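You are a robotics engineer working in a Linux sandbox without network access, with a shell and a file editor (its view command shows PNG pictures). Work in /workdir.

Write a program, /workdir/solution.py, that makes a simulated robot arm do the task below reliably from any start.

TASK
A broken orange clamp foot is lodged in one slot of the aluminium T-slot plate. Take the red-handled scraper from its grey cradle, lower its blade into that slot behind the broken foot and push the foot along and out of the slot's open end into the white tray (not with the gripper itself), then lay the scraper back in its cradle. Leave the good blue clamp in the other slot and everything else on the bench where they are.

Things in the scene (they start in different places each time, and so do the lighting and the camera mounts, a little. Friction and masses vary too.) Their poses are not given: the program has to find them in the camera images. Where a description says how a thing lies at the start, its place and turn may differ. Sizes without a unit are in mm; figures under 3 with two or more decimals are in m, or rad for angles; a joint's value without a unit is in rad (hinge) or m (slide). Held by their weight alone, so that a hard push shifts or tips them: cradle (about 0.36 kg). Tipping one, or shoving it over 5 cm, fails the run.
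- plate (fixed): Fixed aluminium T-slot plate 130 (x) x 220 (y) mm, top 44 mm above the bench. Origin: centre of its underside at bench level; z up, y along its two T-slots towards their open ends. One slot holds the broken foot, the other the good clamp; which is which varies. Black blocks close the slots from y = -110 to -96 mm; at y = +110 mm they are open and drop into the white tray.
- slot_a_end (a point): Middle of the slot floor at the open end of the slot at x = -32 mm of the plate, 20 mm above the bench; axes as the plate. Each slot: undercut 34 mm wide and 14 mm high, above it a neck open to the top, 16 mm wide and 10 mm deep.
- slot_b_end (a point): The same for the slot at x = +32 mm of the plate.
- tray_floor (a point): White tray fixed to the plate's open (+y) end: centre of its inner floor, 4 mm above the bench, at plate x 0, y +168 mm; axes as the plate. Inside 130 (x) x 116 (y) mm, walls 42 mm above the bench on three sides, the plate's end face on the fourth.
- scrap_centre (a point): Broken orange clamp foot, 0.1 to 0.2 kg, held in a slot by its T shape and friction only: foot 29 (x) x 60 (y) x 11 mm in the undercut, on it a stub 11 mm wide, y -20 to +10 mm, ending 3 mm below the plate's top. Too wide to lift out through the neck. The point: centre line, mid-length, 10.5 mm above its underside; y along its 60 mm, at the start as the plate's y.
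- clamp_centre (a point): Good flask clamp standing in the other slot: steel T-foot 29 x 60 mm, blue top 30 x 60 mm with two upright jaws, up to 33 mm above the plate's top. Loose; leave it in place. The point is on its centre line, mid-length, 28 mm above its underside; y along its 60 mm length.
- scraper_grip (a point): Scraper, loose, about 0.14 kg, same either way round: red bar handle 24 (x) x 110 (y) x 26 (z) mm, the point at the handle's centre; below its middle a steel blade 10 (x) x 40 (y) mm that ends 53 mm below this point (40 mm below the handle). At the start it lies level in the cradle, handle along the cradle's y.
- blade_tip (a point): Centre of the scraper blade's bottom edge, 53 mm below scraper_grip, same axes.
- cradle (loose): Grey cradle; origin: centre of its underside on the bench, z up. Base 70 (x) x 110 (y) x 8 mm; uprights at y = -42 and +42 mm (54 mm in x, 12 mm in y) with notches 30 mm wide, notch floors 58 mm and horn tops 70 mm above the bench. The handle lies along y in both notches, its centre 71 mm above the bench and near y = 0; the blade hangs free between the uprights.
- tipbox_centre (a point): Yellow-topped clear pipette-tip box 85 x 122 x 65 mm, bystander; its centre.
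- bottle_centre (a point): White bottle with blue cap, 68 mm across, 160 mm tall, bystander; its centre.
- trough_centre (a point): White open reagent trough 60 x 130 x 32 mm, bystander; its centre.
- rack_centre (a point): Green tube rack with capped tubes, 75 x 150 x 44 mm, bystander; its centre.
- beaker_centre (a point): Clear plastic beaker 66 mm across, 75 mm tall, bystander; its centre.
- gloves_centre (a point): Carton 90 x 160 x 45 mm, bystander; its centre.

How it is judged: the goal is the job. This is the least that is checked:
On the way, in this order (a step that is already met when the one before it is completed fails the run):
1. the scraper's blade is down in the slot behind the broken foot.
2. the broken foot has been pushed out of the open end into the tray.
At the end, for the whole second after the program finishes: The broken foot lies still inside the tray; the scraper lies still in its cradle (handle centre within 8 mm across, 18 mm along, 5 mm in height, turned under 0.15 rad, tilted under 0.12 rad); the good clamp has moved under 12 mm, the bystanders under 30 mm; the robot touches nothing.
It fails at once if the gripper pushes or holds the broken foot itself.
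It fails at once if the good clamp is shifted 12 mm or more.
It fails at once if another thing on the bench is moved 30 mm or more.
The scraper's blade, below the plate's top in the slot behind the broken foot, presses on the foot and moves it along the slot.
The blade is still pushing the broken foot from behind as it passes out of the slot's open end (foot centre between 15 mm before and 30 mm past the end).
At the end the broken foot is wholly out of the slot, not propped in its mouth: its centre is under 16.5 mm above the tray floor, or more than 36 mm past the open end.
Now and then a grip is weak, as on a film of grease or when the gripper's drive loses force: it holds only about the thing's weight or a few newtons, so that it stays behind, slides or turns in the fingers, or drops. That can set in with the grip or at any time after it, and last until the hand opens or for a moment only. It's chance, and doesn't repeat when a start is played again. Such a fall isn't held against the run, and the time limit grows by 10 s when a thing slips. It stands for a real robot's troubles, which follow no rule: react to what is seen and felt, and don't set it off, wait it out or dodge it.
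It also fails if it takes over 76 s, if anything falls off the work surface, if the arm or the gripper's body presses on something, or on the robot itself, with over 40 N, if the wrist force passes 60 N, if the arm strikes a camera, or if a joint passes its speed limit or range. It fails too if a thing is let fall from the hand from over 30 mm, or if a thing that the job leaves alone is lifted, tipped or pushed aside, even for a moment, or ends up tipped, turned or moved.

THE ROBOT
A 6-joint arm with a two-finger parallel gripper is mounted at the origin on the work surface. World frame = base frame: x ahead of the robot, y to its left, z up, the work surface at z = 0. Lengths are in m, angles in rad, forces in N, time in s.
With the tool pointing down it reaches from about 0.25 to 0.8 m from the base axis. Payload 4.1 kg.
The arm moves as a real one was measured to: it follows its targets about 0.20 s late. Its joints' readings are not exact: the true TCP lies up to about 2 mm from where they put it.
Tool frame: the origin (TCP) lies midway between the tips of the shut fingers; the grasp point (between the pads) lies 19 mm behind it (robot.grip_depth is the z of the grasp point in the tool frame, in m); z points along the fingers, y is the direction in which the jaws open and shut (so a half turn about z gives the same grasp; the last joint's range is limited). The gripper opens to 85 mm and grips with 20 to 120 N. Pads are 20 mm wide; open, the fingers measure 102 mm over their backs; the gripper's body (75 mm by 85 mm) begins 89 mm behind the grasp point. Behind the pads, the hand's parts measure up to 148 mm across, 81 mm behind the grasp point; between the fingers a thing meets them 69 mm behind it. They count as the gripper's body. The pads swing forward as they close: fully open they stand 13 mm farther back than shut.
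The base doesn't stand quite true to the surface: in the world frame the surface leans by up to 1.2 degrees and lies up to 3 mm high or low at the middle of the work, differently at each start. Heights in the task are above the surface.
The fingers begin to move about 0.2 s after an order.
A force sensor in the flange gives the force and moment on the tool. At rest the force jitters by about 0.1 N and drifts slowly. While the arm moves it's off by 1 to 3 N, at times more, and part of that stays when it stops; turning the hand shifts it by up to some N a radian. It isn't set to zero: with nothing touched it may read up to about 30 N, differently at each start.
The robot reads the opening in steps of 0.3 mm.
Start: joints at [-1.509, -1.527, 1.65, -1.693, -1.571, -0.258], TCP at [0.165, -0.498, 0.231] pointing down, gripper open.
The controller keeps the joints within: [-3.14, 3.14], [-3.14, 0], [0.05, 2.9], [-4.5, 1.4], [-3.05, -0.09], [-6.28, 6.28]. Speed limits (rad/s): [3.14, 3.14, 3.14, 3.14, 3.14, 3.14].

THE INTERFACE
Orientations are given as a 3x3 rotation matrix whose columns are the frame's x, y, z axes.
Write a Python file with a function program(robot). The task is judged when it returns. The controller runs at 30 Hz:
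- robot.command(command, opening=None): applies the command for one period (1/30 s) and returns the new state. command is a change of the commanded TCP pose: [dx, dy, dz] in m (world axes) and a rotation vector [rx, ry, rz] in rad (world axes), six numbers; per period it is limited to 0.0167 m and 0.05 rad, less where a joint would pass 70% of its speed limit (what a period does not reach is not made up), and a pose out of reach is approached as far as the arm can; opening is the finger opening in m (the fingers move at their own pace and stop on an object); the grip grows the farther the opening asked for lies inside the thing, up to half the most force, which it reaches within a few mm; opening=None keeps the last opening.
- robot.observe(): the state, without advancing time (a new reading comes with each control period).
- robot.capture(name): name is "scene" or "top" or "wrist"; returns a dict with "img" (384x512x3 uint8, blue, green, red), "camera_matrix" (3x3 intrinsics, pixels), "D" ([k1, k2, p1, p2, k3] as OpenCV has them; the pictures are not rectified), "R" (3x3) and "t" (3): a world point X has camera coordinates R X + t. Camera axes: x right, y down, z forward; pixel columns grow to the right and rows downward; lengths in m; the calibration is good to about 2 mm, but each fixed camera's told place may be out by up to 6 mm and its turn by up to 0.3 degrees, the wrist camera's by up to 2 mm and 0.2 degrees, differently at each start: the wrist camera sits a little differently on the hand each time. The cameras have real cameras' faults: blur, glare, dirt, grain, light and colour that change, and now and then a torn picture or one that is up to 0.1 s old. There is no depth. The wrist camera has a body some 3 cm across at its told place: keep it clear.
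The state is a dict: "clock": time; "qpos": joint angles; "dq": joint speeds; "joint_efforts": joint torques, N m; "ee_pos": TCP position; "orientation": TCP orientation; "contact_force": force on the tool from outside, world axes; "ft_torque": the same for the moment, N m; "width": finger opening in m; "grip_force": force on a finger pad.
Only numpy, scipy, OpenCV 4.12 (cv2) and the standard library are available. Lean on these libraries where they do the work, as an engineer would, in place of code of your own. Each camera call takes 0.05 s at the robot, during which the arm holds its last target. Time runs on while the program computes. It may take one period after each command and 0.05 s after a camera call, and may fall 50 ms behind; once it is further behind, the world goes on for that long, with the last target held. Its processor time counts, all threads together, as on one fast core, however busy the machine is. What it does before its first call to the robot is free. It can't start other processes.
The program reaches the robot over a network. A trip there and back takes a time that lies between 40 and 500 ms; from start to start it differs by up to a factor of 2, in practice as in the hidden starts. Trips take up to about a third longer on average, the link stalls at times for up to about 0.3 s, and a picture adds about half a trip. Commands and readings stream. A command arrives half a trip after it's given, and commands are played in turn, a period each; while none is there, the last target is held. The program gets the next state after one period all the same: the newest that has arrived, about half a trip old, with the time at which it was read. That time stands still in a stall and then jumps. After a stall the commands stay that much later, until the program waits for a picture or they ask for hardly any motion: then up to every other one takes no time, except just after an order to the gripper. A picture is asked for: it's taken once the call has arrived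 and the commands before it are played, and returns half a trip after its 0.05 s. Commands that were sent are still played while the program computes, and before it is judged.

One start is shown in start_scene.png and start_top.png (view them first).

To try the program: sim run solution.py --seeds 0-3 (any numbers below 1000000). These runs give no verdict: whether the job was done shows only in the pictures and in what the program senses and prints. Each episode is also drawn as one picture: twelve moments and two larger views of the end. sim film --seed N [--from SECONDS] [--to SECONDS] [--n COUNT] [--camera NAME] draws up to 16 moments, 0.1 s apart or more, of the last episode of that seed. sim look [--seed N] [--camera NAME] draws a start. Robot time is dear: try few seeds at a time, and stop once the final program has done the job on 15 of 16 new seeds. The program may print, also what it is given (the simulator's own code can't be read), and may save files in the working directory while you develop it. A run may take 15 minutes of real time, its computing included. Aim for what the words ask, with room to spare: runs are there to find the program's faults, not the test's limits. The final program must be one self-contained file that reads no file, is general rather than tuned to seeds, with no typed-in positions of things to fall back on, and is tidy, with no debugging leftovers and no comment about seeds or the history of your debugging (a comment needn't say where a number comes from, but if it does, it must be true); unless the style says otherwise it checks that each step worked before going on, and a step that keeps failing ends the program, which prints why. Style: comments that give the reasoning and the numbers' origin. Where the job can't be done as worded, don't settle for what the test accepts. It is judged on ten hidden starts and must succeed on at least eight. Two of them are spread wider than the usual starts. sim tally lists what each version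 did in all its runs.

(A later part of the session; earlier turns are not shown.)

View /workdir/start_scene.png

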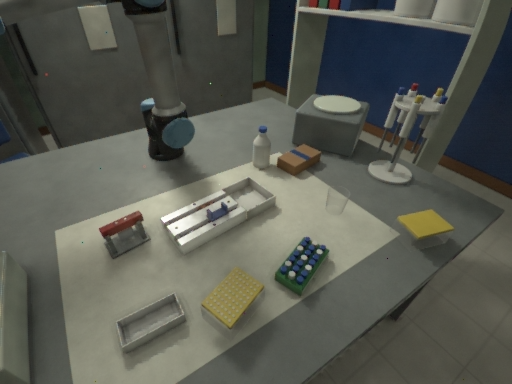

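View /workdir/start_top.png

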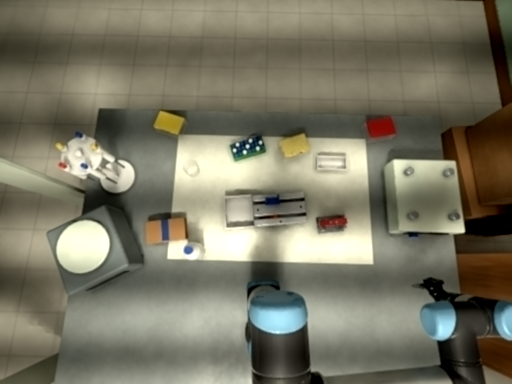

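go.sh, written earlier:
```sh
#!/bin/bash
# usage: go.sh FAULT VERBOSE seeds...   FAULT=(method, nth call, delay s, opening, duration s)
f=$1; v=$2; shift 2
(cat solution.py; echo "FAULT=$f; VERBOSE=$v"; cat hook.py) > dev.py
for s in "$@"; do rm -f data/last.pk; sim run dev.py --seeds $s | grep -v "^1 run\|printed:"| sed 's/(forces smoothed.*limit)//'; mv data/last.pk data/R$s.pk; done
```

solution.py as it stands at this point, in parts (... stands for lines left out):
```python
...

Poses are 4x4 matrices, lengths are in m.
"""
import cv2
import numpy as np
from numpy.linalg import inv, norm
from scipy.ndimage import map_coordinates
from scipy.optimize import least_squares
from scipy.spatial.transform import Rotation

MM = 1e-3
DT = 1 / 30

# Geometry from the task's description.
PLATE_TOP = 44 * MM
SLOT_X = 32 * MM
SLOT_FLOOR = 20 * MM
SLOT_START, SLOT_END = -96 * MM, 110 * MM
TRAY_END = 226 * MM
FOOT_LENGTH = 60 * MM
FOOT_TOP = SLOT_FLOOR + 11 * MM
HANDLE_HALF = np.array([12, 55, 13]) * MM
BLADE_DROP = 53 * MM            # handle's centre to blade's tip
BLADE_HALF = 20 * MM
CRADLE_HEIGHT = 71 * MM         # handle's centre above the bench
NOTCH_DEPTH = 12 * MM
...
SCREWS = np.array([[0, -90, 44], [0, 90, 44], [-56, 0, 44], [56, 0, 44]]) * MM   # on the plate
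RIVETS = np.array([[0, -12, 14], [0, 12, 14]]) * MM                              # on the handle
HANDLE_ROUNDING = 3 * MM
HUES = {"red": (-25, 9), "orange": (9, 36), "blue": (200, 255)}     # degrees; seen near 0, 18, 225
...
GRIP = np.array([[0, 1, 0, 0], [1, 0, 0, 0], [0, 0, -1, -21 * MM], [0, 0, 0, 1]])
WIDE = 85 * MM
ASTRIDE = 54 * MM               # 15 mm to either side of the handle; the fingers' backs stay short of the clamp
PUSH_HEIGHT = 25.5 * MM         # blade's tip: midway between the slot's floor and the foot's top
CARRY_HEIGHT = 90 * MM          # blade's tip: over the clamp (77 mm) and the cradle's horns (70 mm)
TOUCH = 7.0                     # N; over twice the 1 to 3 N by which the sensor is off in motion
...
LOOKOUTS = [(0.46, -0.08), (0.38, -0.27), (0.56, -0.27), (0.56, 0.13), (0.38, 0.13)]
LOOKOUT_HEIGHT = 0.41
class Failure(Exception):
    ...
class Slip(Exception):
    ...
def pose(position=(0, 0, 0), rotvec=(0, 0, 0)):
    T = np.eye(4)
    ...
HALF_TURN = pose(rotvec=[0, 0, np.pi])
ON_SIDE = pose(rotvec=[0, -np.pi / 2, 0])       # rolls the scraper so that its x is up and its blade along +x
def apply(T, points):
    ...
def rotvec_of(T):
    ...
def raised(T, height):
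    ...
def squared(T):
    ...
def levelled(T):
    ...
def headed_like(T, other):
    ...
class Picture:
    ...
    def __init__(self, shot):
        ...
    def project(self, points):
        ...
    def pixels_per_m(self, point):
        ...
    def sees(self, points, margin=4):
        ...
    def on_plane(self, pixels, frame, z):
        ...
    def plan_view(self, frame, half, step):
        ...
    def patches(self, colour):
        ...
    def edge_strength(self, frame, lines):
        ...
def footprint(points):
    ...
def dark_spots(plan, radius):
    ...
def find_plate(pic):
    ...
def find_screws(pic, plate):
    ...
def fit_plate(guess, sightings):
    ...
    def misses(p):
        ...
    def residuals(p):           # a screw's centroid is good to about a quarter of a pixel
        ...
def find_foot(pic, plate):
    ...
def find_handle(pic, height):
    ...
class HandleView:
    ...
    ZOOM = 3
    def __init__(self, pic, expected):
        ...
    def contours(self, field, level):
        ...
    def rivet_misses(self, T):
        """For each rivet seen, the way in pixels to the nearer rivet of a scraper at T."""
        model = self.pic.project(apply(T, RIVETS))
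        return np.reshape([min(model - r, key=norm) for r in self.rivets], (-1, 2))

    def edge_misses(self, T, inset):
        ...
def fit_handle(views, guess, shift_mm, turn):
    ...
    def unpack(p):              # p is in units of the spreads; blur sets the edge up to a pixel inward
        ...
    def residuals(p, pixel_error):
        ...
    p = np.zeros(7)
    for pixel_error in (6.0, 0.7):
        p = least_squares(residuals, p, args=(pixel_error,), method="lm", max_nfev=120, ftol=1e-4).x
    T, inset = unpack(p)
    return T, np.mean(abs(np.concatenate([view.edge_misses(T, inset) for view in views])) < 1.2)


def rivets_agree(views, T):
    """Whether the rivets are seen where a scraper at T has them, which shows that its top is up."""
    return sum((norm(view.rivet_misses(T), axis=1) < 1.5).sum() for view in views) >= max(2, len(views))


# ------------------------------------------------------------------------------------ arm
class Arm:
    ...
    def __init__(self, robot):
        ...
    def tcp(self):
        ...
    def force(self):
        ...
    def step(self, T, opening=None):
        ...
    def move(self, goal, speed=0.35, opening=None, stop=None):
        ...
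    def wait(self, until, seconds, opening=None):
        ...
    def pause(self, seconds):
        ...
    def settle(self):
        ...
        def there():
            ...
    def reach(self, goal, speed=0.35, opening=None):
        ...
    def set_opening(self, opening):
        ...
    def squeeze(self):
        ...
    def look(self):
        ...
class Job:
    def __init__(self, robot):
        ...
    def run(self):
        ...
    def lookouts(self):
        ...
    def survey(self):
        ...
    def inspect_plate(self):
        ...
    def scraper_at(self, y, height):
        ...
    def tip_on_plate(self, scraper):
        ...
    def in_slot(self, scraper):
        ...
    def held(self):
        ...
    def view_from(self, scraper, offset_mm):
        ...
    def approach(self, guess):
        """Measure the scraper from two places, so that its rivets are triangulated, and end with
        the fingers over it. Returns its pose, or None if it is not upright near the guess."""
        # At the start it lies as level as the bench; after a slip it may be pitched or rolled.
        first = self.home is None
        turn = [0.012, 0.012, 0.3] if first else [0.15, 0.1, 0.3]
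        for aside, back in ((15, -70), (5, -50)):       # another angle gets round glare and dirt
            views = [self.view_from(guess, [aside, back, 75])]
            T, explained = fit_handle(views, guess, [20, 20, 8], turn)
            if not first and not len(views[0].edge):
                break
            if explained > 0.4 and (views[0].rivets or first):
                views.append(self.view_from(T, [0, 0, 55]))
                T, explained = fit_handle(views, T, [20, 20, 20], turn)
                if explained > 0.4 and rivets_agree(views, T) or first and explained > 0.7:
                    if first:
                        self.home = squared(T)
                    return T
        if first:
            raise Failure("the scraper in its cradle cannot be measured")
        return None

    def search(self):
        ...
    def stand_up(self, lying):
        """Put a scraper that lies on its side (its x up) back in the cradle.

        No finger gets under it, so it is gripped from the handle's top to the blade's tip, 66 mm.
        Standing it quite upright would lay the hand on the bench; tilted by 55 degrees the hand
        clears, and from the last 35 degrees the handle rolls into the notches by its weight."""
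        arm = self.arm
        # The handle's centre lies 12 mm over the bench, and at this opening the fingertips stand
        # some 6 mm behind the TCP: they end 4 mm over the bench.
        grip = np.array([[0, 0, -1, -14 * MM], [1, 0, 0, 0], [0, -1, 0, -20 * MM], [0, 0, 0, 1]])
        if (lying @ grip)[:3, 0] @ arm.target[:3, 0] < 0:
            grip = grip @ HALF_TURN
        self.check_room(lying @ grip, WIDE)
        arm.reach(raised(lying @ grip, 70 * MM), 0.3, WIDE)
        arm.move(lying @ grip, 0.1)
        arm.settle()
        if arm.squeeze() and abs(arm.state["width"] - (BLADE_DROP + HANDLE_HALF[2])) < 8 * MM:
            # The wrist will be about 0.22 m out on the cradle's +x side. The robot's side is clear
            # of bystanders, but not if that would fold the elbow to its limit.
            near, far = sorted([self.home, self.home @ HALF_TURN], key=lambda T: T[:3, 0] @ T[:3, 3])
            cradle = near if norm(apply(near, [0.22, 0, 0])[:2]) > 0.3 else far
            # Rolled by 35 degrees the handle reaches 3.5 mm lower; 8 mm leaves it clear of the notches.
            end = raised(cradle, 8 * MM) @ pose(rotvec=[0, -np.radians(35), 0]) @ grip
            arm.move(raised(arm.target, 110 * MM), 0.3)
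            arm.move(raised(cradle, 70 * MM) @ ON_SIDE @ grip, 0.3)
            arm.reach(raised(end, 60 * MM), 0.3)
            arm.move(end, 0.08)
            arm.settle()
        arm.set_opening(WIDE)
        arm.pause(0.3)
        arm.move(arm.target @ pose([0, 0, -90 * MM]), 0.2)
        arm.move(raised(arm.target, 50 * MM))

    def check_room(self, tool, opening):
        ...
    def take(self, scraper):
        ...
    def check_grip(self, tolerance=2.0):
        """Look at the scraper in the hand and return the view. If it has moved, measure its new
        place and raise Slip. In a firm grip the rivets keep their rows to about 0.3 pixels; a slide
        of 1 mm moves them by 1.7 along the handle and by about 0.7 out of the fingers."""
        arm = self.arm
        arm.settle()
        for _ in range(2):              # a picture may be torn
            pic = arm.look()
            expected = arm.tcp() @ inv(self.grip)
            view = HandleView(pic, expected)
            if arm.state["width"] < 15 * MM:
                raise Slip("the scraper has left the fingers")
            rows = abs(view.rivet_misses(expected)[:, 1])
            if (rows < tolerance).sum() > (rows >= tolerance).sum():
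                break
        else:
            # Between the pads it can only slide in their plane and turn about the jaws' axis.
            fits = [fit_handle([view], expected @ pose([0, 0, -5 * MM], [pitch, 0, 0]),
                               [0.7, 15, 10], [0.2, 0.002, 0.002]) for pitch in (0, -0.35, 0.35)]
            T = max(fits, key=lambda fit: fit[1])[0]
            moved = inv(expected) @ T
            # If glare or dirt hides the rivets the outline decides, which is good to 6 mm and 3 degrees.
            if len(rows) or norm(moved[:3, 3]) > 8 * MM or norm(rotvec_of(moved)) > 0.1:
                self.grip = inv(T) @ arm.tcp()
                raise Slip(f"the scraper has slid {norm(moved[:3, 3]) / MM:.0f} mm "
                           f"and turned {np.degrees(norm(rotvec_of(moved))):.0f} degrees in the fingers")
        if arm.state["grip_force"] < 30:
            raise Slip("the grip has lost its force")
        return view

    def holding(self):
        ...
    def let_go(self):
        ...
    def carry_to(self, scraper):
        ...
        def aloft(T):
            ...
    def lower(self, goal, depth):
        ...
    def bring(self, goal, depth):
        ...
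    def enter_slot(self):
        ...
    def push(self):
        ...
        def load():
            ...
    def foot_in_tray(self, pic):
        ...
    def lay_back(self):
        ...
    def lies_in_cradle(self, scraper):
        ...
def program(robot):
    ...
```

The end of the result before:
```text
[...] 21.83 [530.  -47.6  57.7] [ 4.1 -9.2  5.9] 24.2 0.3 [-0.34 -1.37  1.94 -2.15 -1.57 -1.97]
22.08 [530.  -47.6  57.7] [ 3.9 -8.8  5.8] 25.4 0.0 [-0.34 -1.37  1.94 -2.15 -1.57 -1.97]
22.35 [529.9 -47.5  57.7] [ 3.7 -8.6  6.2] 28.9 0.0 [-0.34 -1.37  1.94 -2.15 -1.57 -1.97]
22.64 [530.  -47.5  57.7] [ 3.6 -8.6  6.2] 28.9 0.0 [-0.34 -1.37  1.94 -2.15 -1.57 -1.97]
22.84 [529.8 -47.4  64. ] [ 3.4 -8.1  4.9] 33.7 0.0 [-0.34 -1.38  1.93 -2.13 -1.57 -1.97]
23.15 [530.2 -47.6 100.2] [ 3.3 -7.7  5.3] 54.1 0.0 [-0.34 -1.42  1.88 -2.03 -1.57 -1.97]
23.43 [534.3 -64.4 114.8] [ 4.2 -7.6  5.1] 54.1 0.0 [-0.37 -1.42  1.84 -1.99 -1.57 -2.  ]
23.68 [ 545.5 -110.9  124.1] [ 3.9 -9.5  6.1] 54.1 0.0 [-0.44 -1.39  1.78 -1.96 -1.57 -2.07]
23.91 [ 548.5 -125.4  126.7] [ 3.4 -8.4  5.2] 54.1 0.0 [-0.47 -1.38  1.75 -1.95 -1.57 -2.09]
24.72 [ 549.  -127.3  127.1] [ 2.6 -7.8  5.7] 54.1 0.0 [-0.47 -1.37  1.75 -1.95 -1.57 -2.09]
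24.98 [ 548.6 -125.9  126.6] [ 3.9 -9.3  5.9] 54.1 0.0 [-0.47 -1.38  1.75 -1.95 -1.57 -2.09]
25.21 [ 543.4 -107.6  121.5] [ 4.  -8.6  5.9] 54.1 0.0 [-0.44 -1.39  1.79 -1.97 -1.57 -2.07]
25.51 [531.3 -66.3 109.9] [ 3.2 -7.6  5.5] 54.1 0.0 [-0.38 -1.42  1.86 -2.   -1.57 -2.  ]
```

```bash
cd /workdir; cat > t6.py <<'E'
from solution import *
import pickle
np.set_printoptions(suppress=True,precision=1,linewidth=200,legacy="1.25")
O=[]
for sd in (2,21,22,23,24,30):
    r=pickle.load(open('data/R%s.pk'%sd,'rb'));P=[Picture(c[1]) for c in r['pics']]
    pl=find_plate(P[0]);sc=find_screws(P[1],pl);pl,m=fit_plate(pl,[(P[1],sc)])
    print(sd,len(sc),[ (k,P[k].on_plane(s[1],pl,.044)[0]*1e3) for k in range(5,len(P)-2) for s in [find_screws(P[k],pl)] if 1 in s])
    v=P[1].plan_view(pl@pose([0,0,.044]),480,.00025)[:,190:-190];v=cv2.cvtColor(v.clip(0,255).astype('u1'),8)
    for x in(-65,-40,-24,24,40,65):
        for y in range(40,940,60): cv2.line(v,(290+x*4,y),(290+x*4,y+15),(0,0,255),1)
    O.append(v[::-1])
cv2.imwrite('m.png',np.hstack(O[:3]))
E
python3 t6.py
```

View /workdir/m.png

```text
2 4 [(5, array([ 0.1, 89.5])), (6, array([ 0.3, 89.2])), (7, array([ 0.7, 89.3])), (8, array([ 1.1, 89.6])), (9, array([ 0. , 89.1]))]
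21 4 [(5, array([ 0.3, 90.8])), (6, array([ 0.5, 90.5])), (7, array([ 0.7, 90.8])), (8, array([ 1.1, 91.2])), (9, array([ 0.3, 90.3]))]
22 4 [(5, array([ 0.5, 90.8])), (6, array([ 0.7, 90.5])), (7, array([ 1. , 90.9])), (8, array([ 1.4, 91.4])), (9, array([ 0.4, 90.3]))]
23 4 [(5, array([ 0.2, 89.5])), (6, array([ 0.5, 89.5])), (7, array([ 0.8, 89.7])), (8, array([ 1.2, 90.1])), (9, array([ 0.2, 89.2]))]
24 4 [(5, array([ 0.1, 89.7])), (6, array([ 0.6, 89.2])), (7, array([ 1.2, 89.2])), (8, array([ 1.6, 89.3])), (9, array([ 0.2, 89.1]))]
30 4 [(5, array([ 0.3, 90.6])), (6, array([ 0.5, 90.4])), (7, array([ 0.5, 90.4])), (8, array([ 0.1, 90.3])), (9, array([ 0.6, 90.7])), (10, array([ 0.5, 90.3])), (11, array([ 0.8, 90.6])), (13, array([ 0.4, 90. ]))]
```

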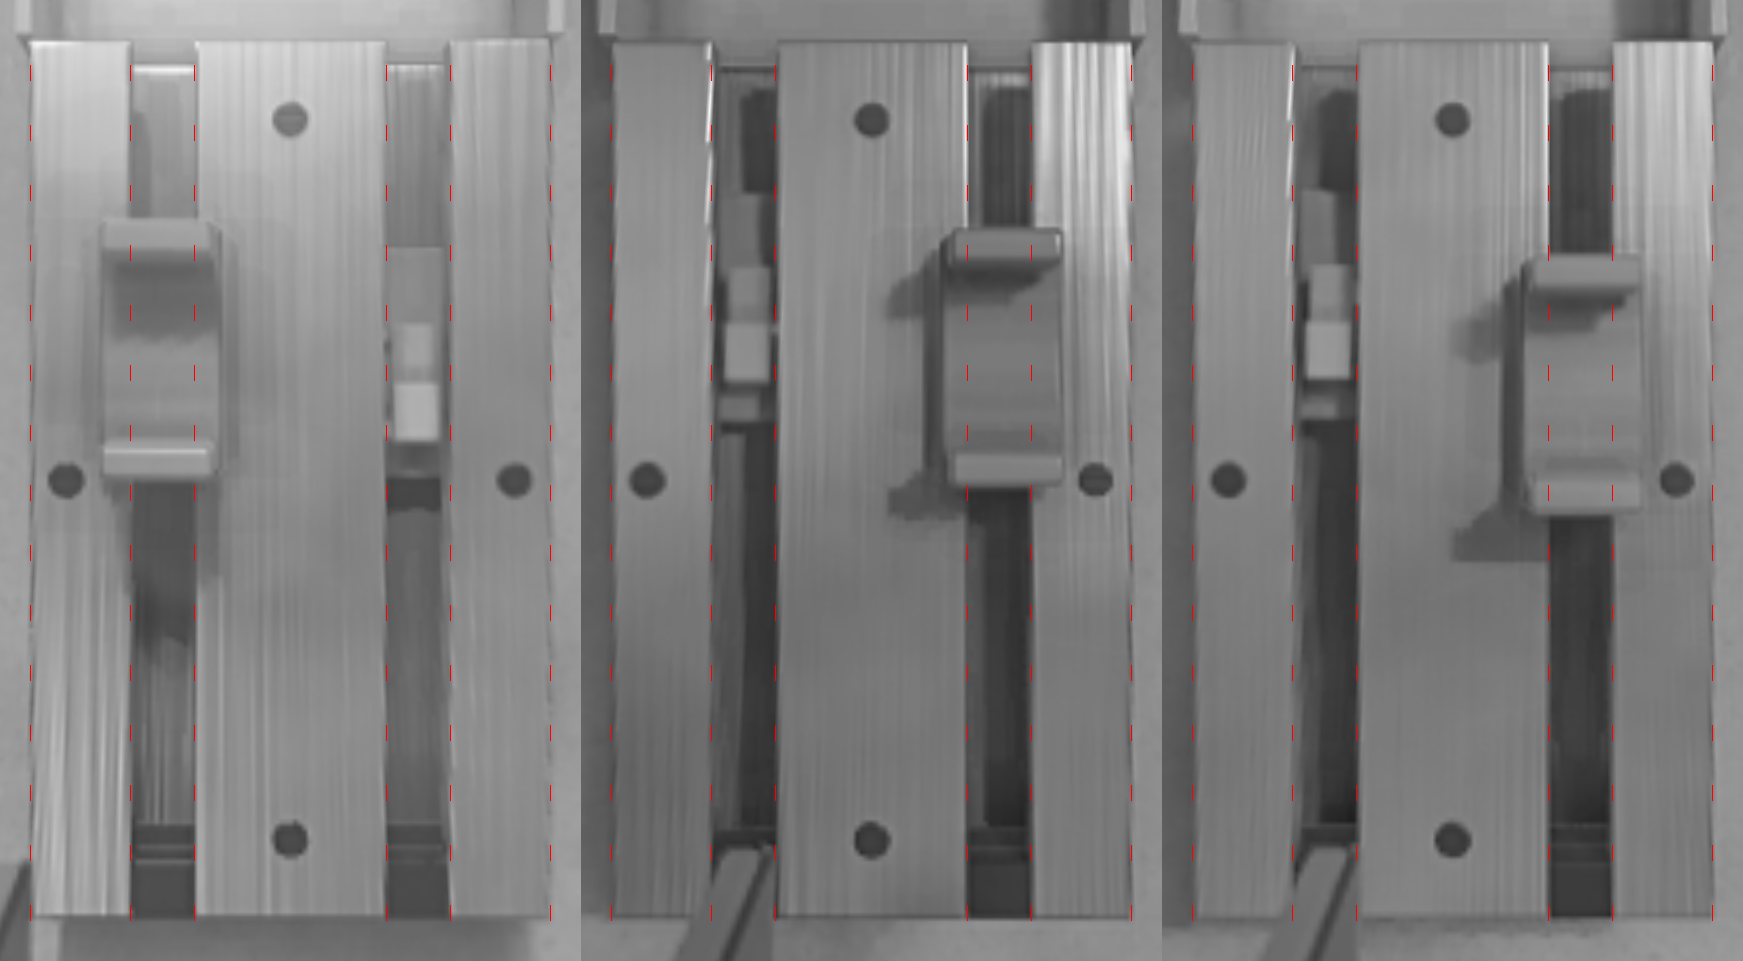

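```bash
cd /workdir; ./go.sh "('push',1,0.3,0.02403,99)" 1 35; ./go.sh "('carry_to',1,1.0,0.0245,0.07)" 1 36; cp solution.py keep.py; sed -i 's/\[:2\]) > 0.3 else far/[:2]) > 0.9 else far/' solution.py; ./go.sh "('carry_to',2,1.15,0.026,0.6)" 1 3; cp keep.py solution.py;  ./go.sh "('carry_to',2,0.95,0.026,0.6)" 1 37
```

```text
seed 35: ran (65.72 s, 0.2 s of it while the program computed)
  peaks : {'wrist_N': 6.65, 'joint_speed': 0.4}
      0.0-2.9 survey [ 414.1 -355.8   71.     0.     0.   -25.8] 
      2.9-6.0 inspect_plate  
      6.0-10.4 approach [ 407.7 -363.6   66.1    0.6    0.2  -26.5] 
      10.4-13.6 take  [-0.2 -0.1  0.2 -0.1  0.   0. ]
      13.6-19.5 enter_slot  
    At 21.9 s the scraper has slid 23 mm and turned 1 degrees in the fingers.
      21.9-23.1 let_go [588.5 -61.5  66.5   1.9   0.2  13.4] 
      23.1-26.4 approach [587.1 -65.9  66.3 -21.3   2.9  11.8] 
    At 30.2 s the scraper has slid 5 mm and turned 26 degrees in the fingers.
      30.2-31.4 let_go [590.2 -67.   73.7   5.6   0.6  12.9] 
      31.4-34.5 approach [589.3 -67.6  67.8 -14.2  -1.   12.3] 
    At 38.4 s the scraper has slid 10 mm and turned 24 degrees in the fingers.
      38.4-39.5 let_go [591.8 -72.3  71.8   9.7   1.1  12.5] 
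      39.5-42.5 approach [592.8 -85.9  70.4   1.    1.9  13.1] 
      42.5-45.9 take  [-0.2 -0.   0.2 -0.1  0.   0. ]
      45.9-46.7 enter_slot  
      46.7-53.0 push  
      53.0-61.4 lay_back  
      61.4-62.6 let_go [ 407.7 -363.6   67.6    0.6   -0.1  -26.5] 
      62.6-64.2 lies_in_cradle True 
    Done: the foot lies in the tray and the scraper in its cradle.
seed 35 drawn, picture: /workdir/pics/film_30_35.png
seed 36: ran (55.0 s, 0.06 s of it while the program computed)
  peaks : {'wrist_N': 5.93, 'joint_speed': 0.41}
      0.0-2.9 survey [ 557.7 -256.6   71.     0.     0.   -16.4] 
      2.9-7.0 inspect_plate  
      7.0-10.7 approach [ 553.3 -257.9   71.3    0.3   -0.2  -16.8] 
    At 14.1 s the grip has lost its force.
      14.1-15.2 let_go [ 553.3 -257.9   83.3    0.4   -0.1  -16.8] 
      15.2-18.4 approach [ 554.  -258.    71.5    0.1   -1.1  -16.8] 
      18.4-21.6 take  [-0.7  0.1  0.  -0.2  0.   0.1]
    At 28.3 s the scraper has slid 32 mm and turned 2 degrees in the fingers.
      28.3-29.4 let_go [558.1 -84.3  81.4   0.1  -0.   -2.3] 
      29.4-32.6 approach [559.  -88.8  72.9   0.3  -0.2  -1.4] 
      32.6-35.7 take  [-0.8  0.2  0.2 -0.2  0.   0. ]
      35.7-36.6 enter_slot  
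      36.6-43.3 push  
      43.3-50.8 lay_back  
      50.8-51.9 let_go [ 553.3 -257.9   72.8    0.4   -0.1  -16.8] 
      51.9-53.5 lies_in_cradle True 
    Done: the foot lies in the tray and the scraper in its cradle.
seed 36 drawn, picture: /workdir/pics/film_31_36.png
seed 3: ran (41.77 s, 0.13 s of it while the program computed)
  peaks : {'wrist_N': 9.14, 'joint_speed': 0.58}
      0.0-2.8 survey [ 428.6 -269.1   71.     0.     0.   -11.6] 
      2.8-6.6 inspect_plate  
      6.6-10.3 approach [ 422.9 -274.5   65.1    0.7   -0.3  -11.9] 
      10.3-13.3 take  [-0.  -0.2  0.1 -0.   0.   0. ]
      13.3-18.6 enter_slot  
      18.6-24.2 push  
    At 29.5 s the scraper has left the fingers.
      29.5-30.0 let_go [ 422.9 -274.5   69.4    0.     0.   -11.9] 
      30.0-31.5 lies_in_cradle False 
      31.5-32.4 approach  
    Stopped: the fallen scraper lies where the fingers have no room.
seed 3 drawn, picture: /workdir/pics/film_32_3.png
seed 37: ran (57.65 s, 0.12 s of it while the program computed)
  peaks : {'wrist_N': 23.95, 'joint_speed': 0.56}
      0.0-2.8 survey [ 365.4 -430.1   71.     0.     0.   -12.8] 
      2.8-5.8 inspect_plate  
      5.8-10.2 approach [ 359.7 -430.6   77.1   -0.5   -0.   -12.1] 
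      10.2-13.4 take  [ 0.6 -0.1  0.2 -0.   0.   0. ]
      13.4-19.4 enter_slot  
      19.4-25.5 push  
    At 31.7 s the scraper has left the fingers.
      31.7-32.2 let_go [ 359.7 -430.6   74.7    0.     0.   -12.1] 
      32.2-33.7 lies_in_cradle False 
      33.7-34.8 approach  
      41.5-54.0 stand_up  
      34.8-54.0 search [ 359.7 -430.6   77.1   -0.5    0.1  -12.1] 
      54.0-56.1 lies_in_cradle True 
    Done: the foot lies in the tray and the scraper in its cradle.
seed 37 drawn, picture: /workdir/pics/film_33_37.png
```

```bash
cd /workdir; python3 - <<'E'
import pickle,cv2,numpy as np
r=pickle.load(open('data/R35.pk','rb'));I=[]
for k in range(6,18):
    i=cv2.resize(r['pics'][k][1]['img'][40:340,200:350],None,fx=2,fy=2,interpolation=cv2.INTER_CUBIC);cv2.putText(i,'%d %.1f'%(k,r['pics'][k][2]['clock']),(5,20),0,.7,(0,255,255),2);I.append(i)
A=np.vstack([np.hstack(I[:6]),np.hstack(I[6:])])
r=pickle.load(open('data/R3.pk','rb'));B=np.hstack([p[1]['img'] for p in r['pics'][-3:]])
cv2.imwrite('m.png',np.vstack([A,cv2.resize(B,(1800,450))]))
E
sim film --seed 35 --from 20 --to 42 --n 12 --camera scene
```

View /workdir/m.png

```text
picture: /workdir/pics/part_1_35.png
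```

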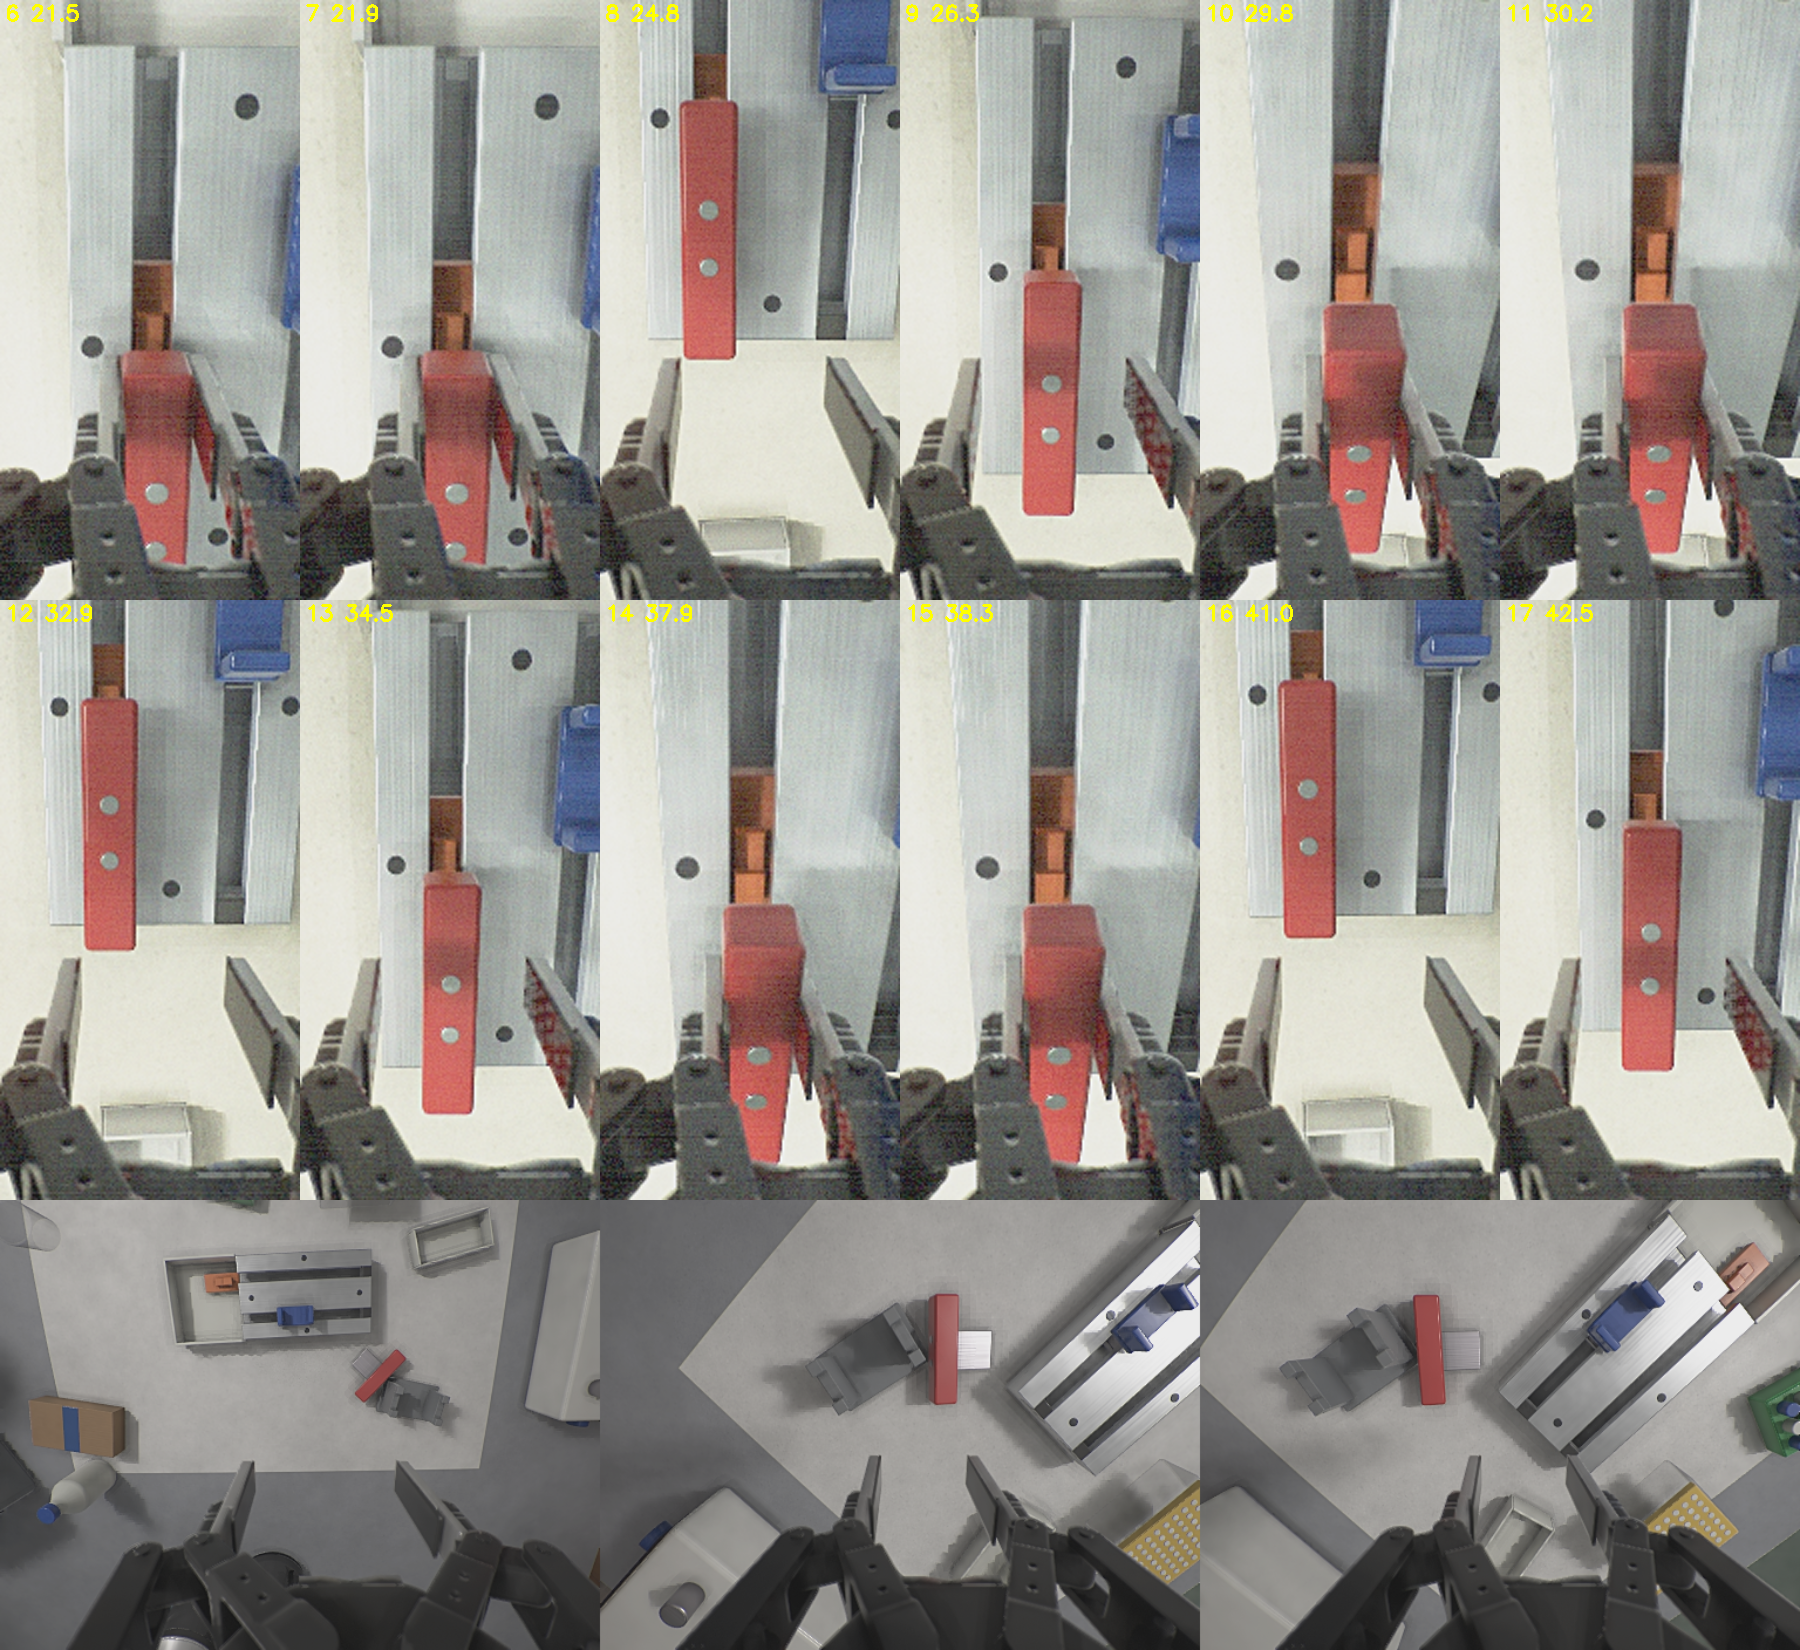

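```bash
cd /workdir; python3 - <<'E'
s=open('solution.py').read()
def rep(a,b):
    global s
    assert s.count(a)==1,a
    s=s.replace(a,b)
rep("import least_squares","import least_squares, linear_sum_assignment")
rep('''        """For each rivet seen, the way in pixels to the nearer rivet of a scraper at T."""
        model = self.pic.project(apply(T, RIVETS))
        return np.reshape([min(model - r, key=norm) for r in self.rivets], (-1, 2))
''','''        """The ways in pixels from the rivets seen to those of a scraper at T, paired one to one
        so that a slide by their spacing is not taken for none."""
        ways = self.pic.project(apply(T, RIVETS)) - np.reshape(self.rivets, (-1, 1, 2))
        return ways[linear_sum_assignment((ways ** 2).sum(2))]
''')
rep('''def rivets_agree(views, T):''','''def fit_moved_handle(views, guess, shift_mm, turn):
    """As fit_handle, for a scraper that may have slid or pitched far: the best of several starts."""
    starts = [guess @ pose([0, slide * MM, 0], [pitch, 0, 0])
              for slide, pitch in ((0, 0), (-24, 0), (24, 0), (-48, 0), (0, -0.35), (0, 0.35), (-24, -0.35))]
    return max((fit_handle(views, start, shift_mm, turn) for start in starts), key=lambda fit: fit[1])


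def rivets_agree(views, T):''')
rep('''    return sum((norm(view.rivet_misses(T), axis=1) < 1.5).sum() for view in views) >= max(2, len(views))
''','''    close = np.concatenate([norm(view.rivet_misses(T), axis=1) < 1.5 for view in views])
    return close.sum() >= 2 and close.mean() > 0.5
''')
rep('''            fits = [fit_handle([view], expected @ pose([0, 0, -5 * MM], [pitch, 0, 0]),
                               [0.7, 15, 10], [0.2, 0.002, 0.002]) for pitch in (0, -0.35, 0.35)]
            T = max(fits, key=lambda fit: fit[1])[0]
''','''            T, _ = fit_moved_handle([view], expected, [0.7, 15, 10], [0.2, 0.002, 0.002])
''')
rep('''        turn = [0.012, 0.012, 0.3] if first else [0.15, 0.1, 0.3]
''','''        fit, turn = (fit_handle, [0.012, 0.012, 0.3]) if first else (fit_moved_handle, [0.15, 0.1, 0.3])
''')
rep("T, explained = fit_handle(views, guess, [20, 20, 8], turn)","T, explained = fit(views, guess, [20, 20, 8], turn)")
rep('''                if explained > 0.4 and rivets_agree(views, T) or first and explained > 0.7:''','''                if (explained > 0.55 and rivets_agree(views, T)) or (first and explained > 0.7):''')
open('solution.py','w').write(s)
E
cat > t7.py <<'E'
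from solution import *
import pickle,time
np.set_printoptions(suppress=True,precision=1,linewidth=200,legacy="1.25")
f6=lambda T:np.round(np.r_[T[:3,3]*1e3,np.degrees(rotvec_of(T))],1)
def L(sd):
    r=pickle.load(open('data/R%s.pk'%sd,'rb'));return [Picture(c[1]) for c in r['pics']],[np.vstack([np.c_[c[2]["orientation"], c[2]["ee_pos"]], [0, 0, 0, 1]]) for c in r['pics']]
for sd,ks in ((35,(7,11,15)),(30,(7,)),(36,range(9,12)),(20,(5,))):
  P,T=L(sd)
  for k in ks:
    ex=T[k]@inv(GRIP);t=time.time();v=HandleView(P[k],ex);F,e=fit_moved_handle([v],ex,[.7,15,10],[.2,.002,.002]);print(sd,k,len(v.rivets),f6(inv(ex)@F),f6(F),round(e,2),round(time.time()-t,2))
P,T=L(35)
for k,g in((8,pose([.5885,-.0615,.0665],[0,0,.23])),(12,pose([.590,-.067,.0737],[.1,0,.23]))):
    V=[HandleView(P[k],g)];F,e=fit_moved_handle(V,g,[20,20,8],[.15,.1,.3]);V.append(HandleView(P[k+1],F));F2,e2=fit_handle(V,F,[20,20,20],[.15,.1,.3]);print(f6(F),e,f6(F2),e2,rivets_agree(V,F2))
E
OMP_NUM_THREADS=1 python3 t7.py
```

```text
35 7 1 [  0.3 -40.   -7.3   4.5  -0.   -0. ] [592.8 -81.2  69.6   5.    0.6  13.4] 0.51 0.4
35 11 2 [ -0.  -16.2  -4.4  21.9   0.   -0. ] [592.5 -81.7  79.8   1.1   0.1  12.9] 0.55 0.34
35 15 2 [  0.3 -19.2  -5.7  17.9   0.   -0. ] [593.9 -87.   78.8   3.7   0.4  12.5] 0.53 0.27
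30 7 2 [ -0.4 -10.8  -5.7   0.1  -0.   -0. ] [530.2 -58.4  73.    0.1   0.    3.2] 0.52 0.16
36 9 2 [  0.5   2.  -30.7   3.3  -0.    0. ] [557.9 -82.2 113.2   3.3  -0.   -2.2] 0.49 0.24
36 10 2 [  0.6   1.6 -31.4   2.6  -0.    0. ] [558.  -82.7 112.4   2.5  -0.   -2.2] 0.5 0.23
36 11 2 [ -0.9  60.  -27.9 -42.7   0.    0. ] [571.9 -94.9 128.6 -42.7   0.8  -2.2] 0.02 0.3
20 5 2 [  0.5  -3.2 -18.2  -3.3   0.   -0. ] [ 425.9 -353.2   69.7   -3.4   -0.5   18.5] 0.48 0.32
[591.5 -82.9  71.6   1.6   2.2  13.5] 0.9191176470588235 [591.7 -83.4  69.7  -0.2   4.2  13.5] 0.909433962264151 True
[593.  -86.6  72.8   2.7   1.8  13.1] 0.9389312977099237 [593.7 -87.2  69.9   0.6   1.1  13. ] 0.9195402298850575 True
```

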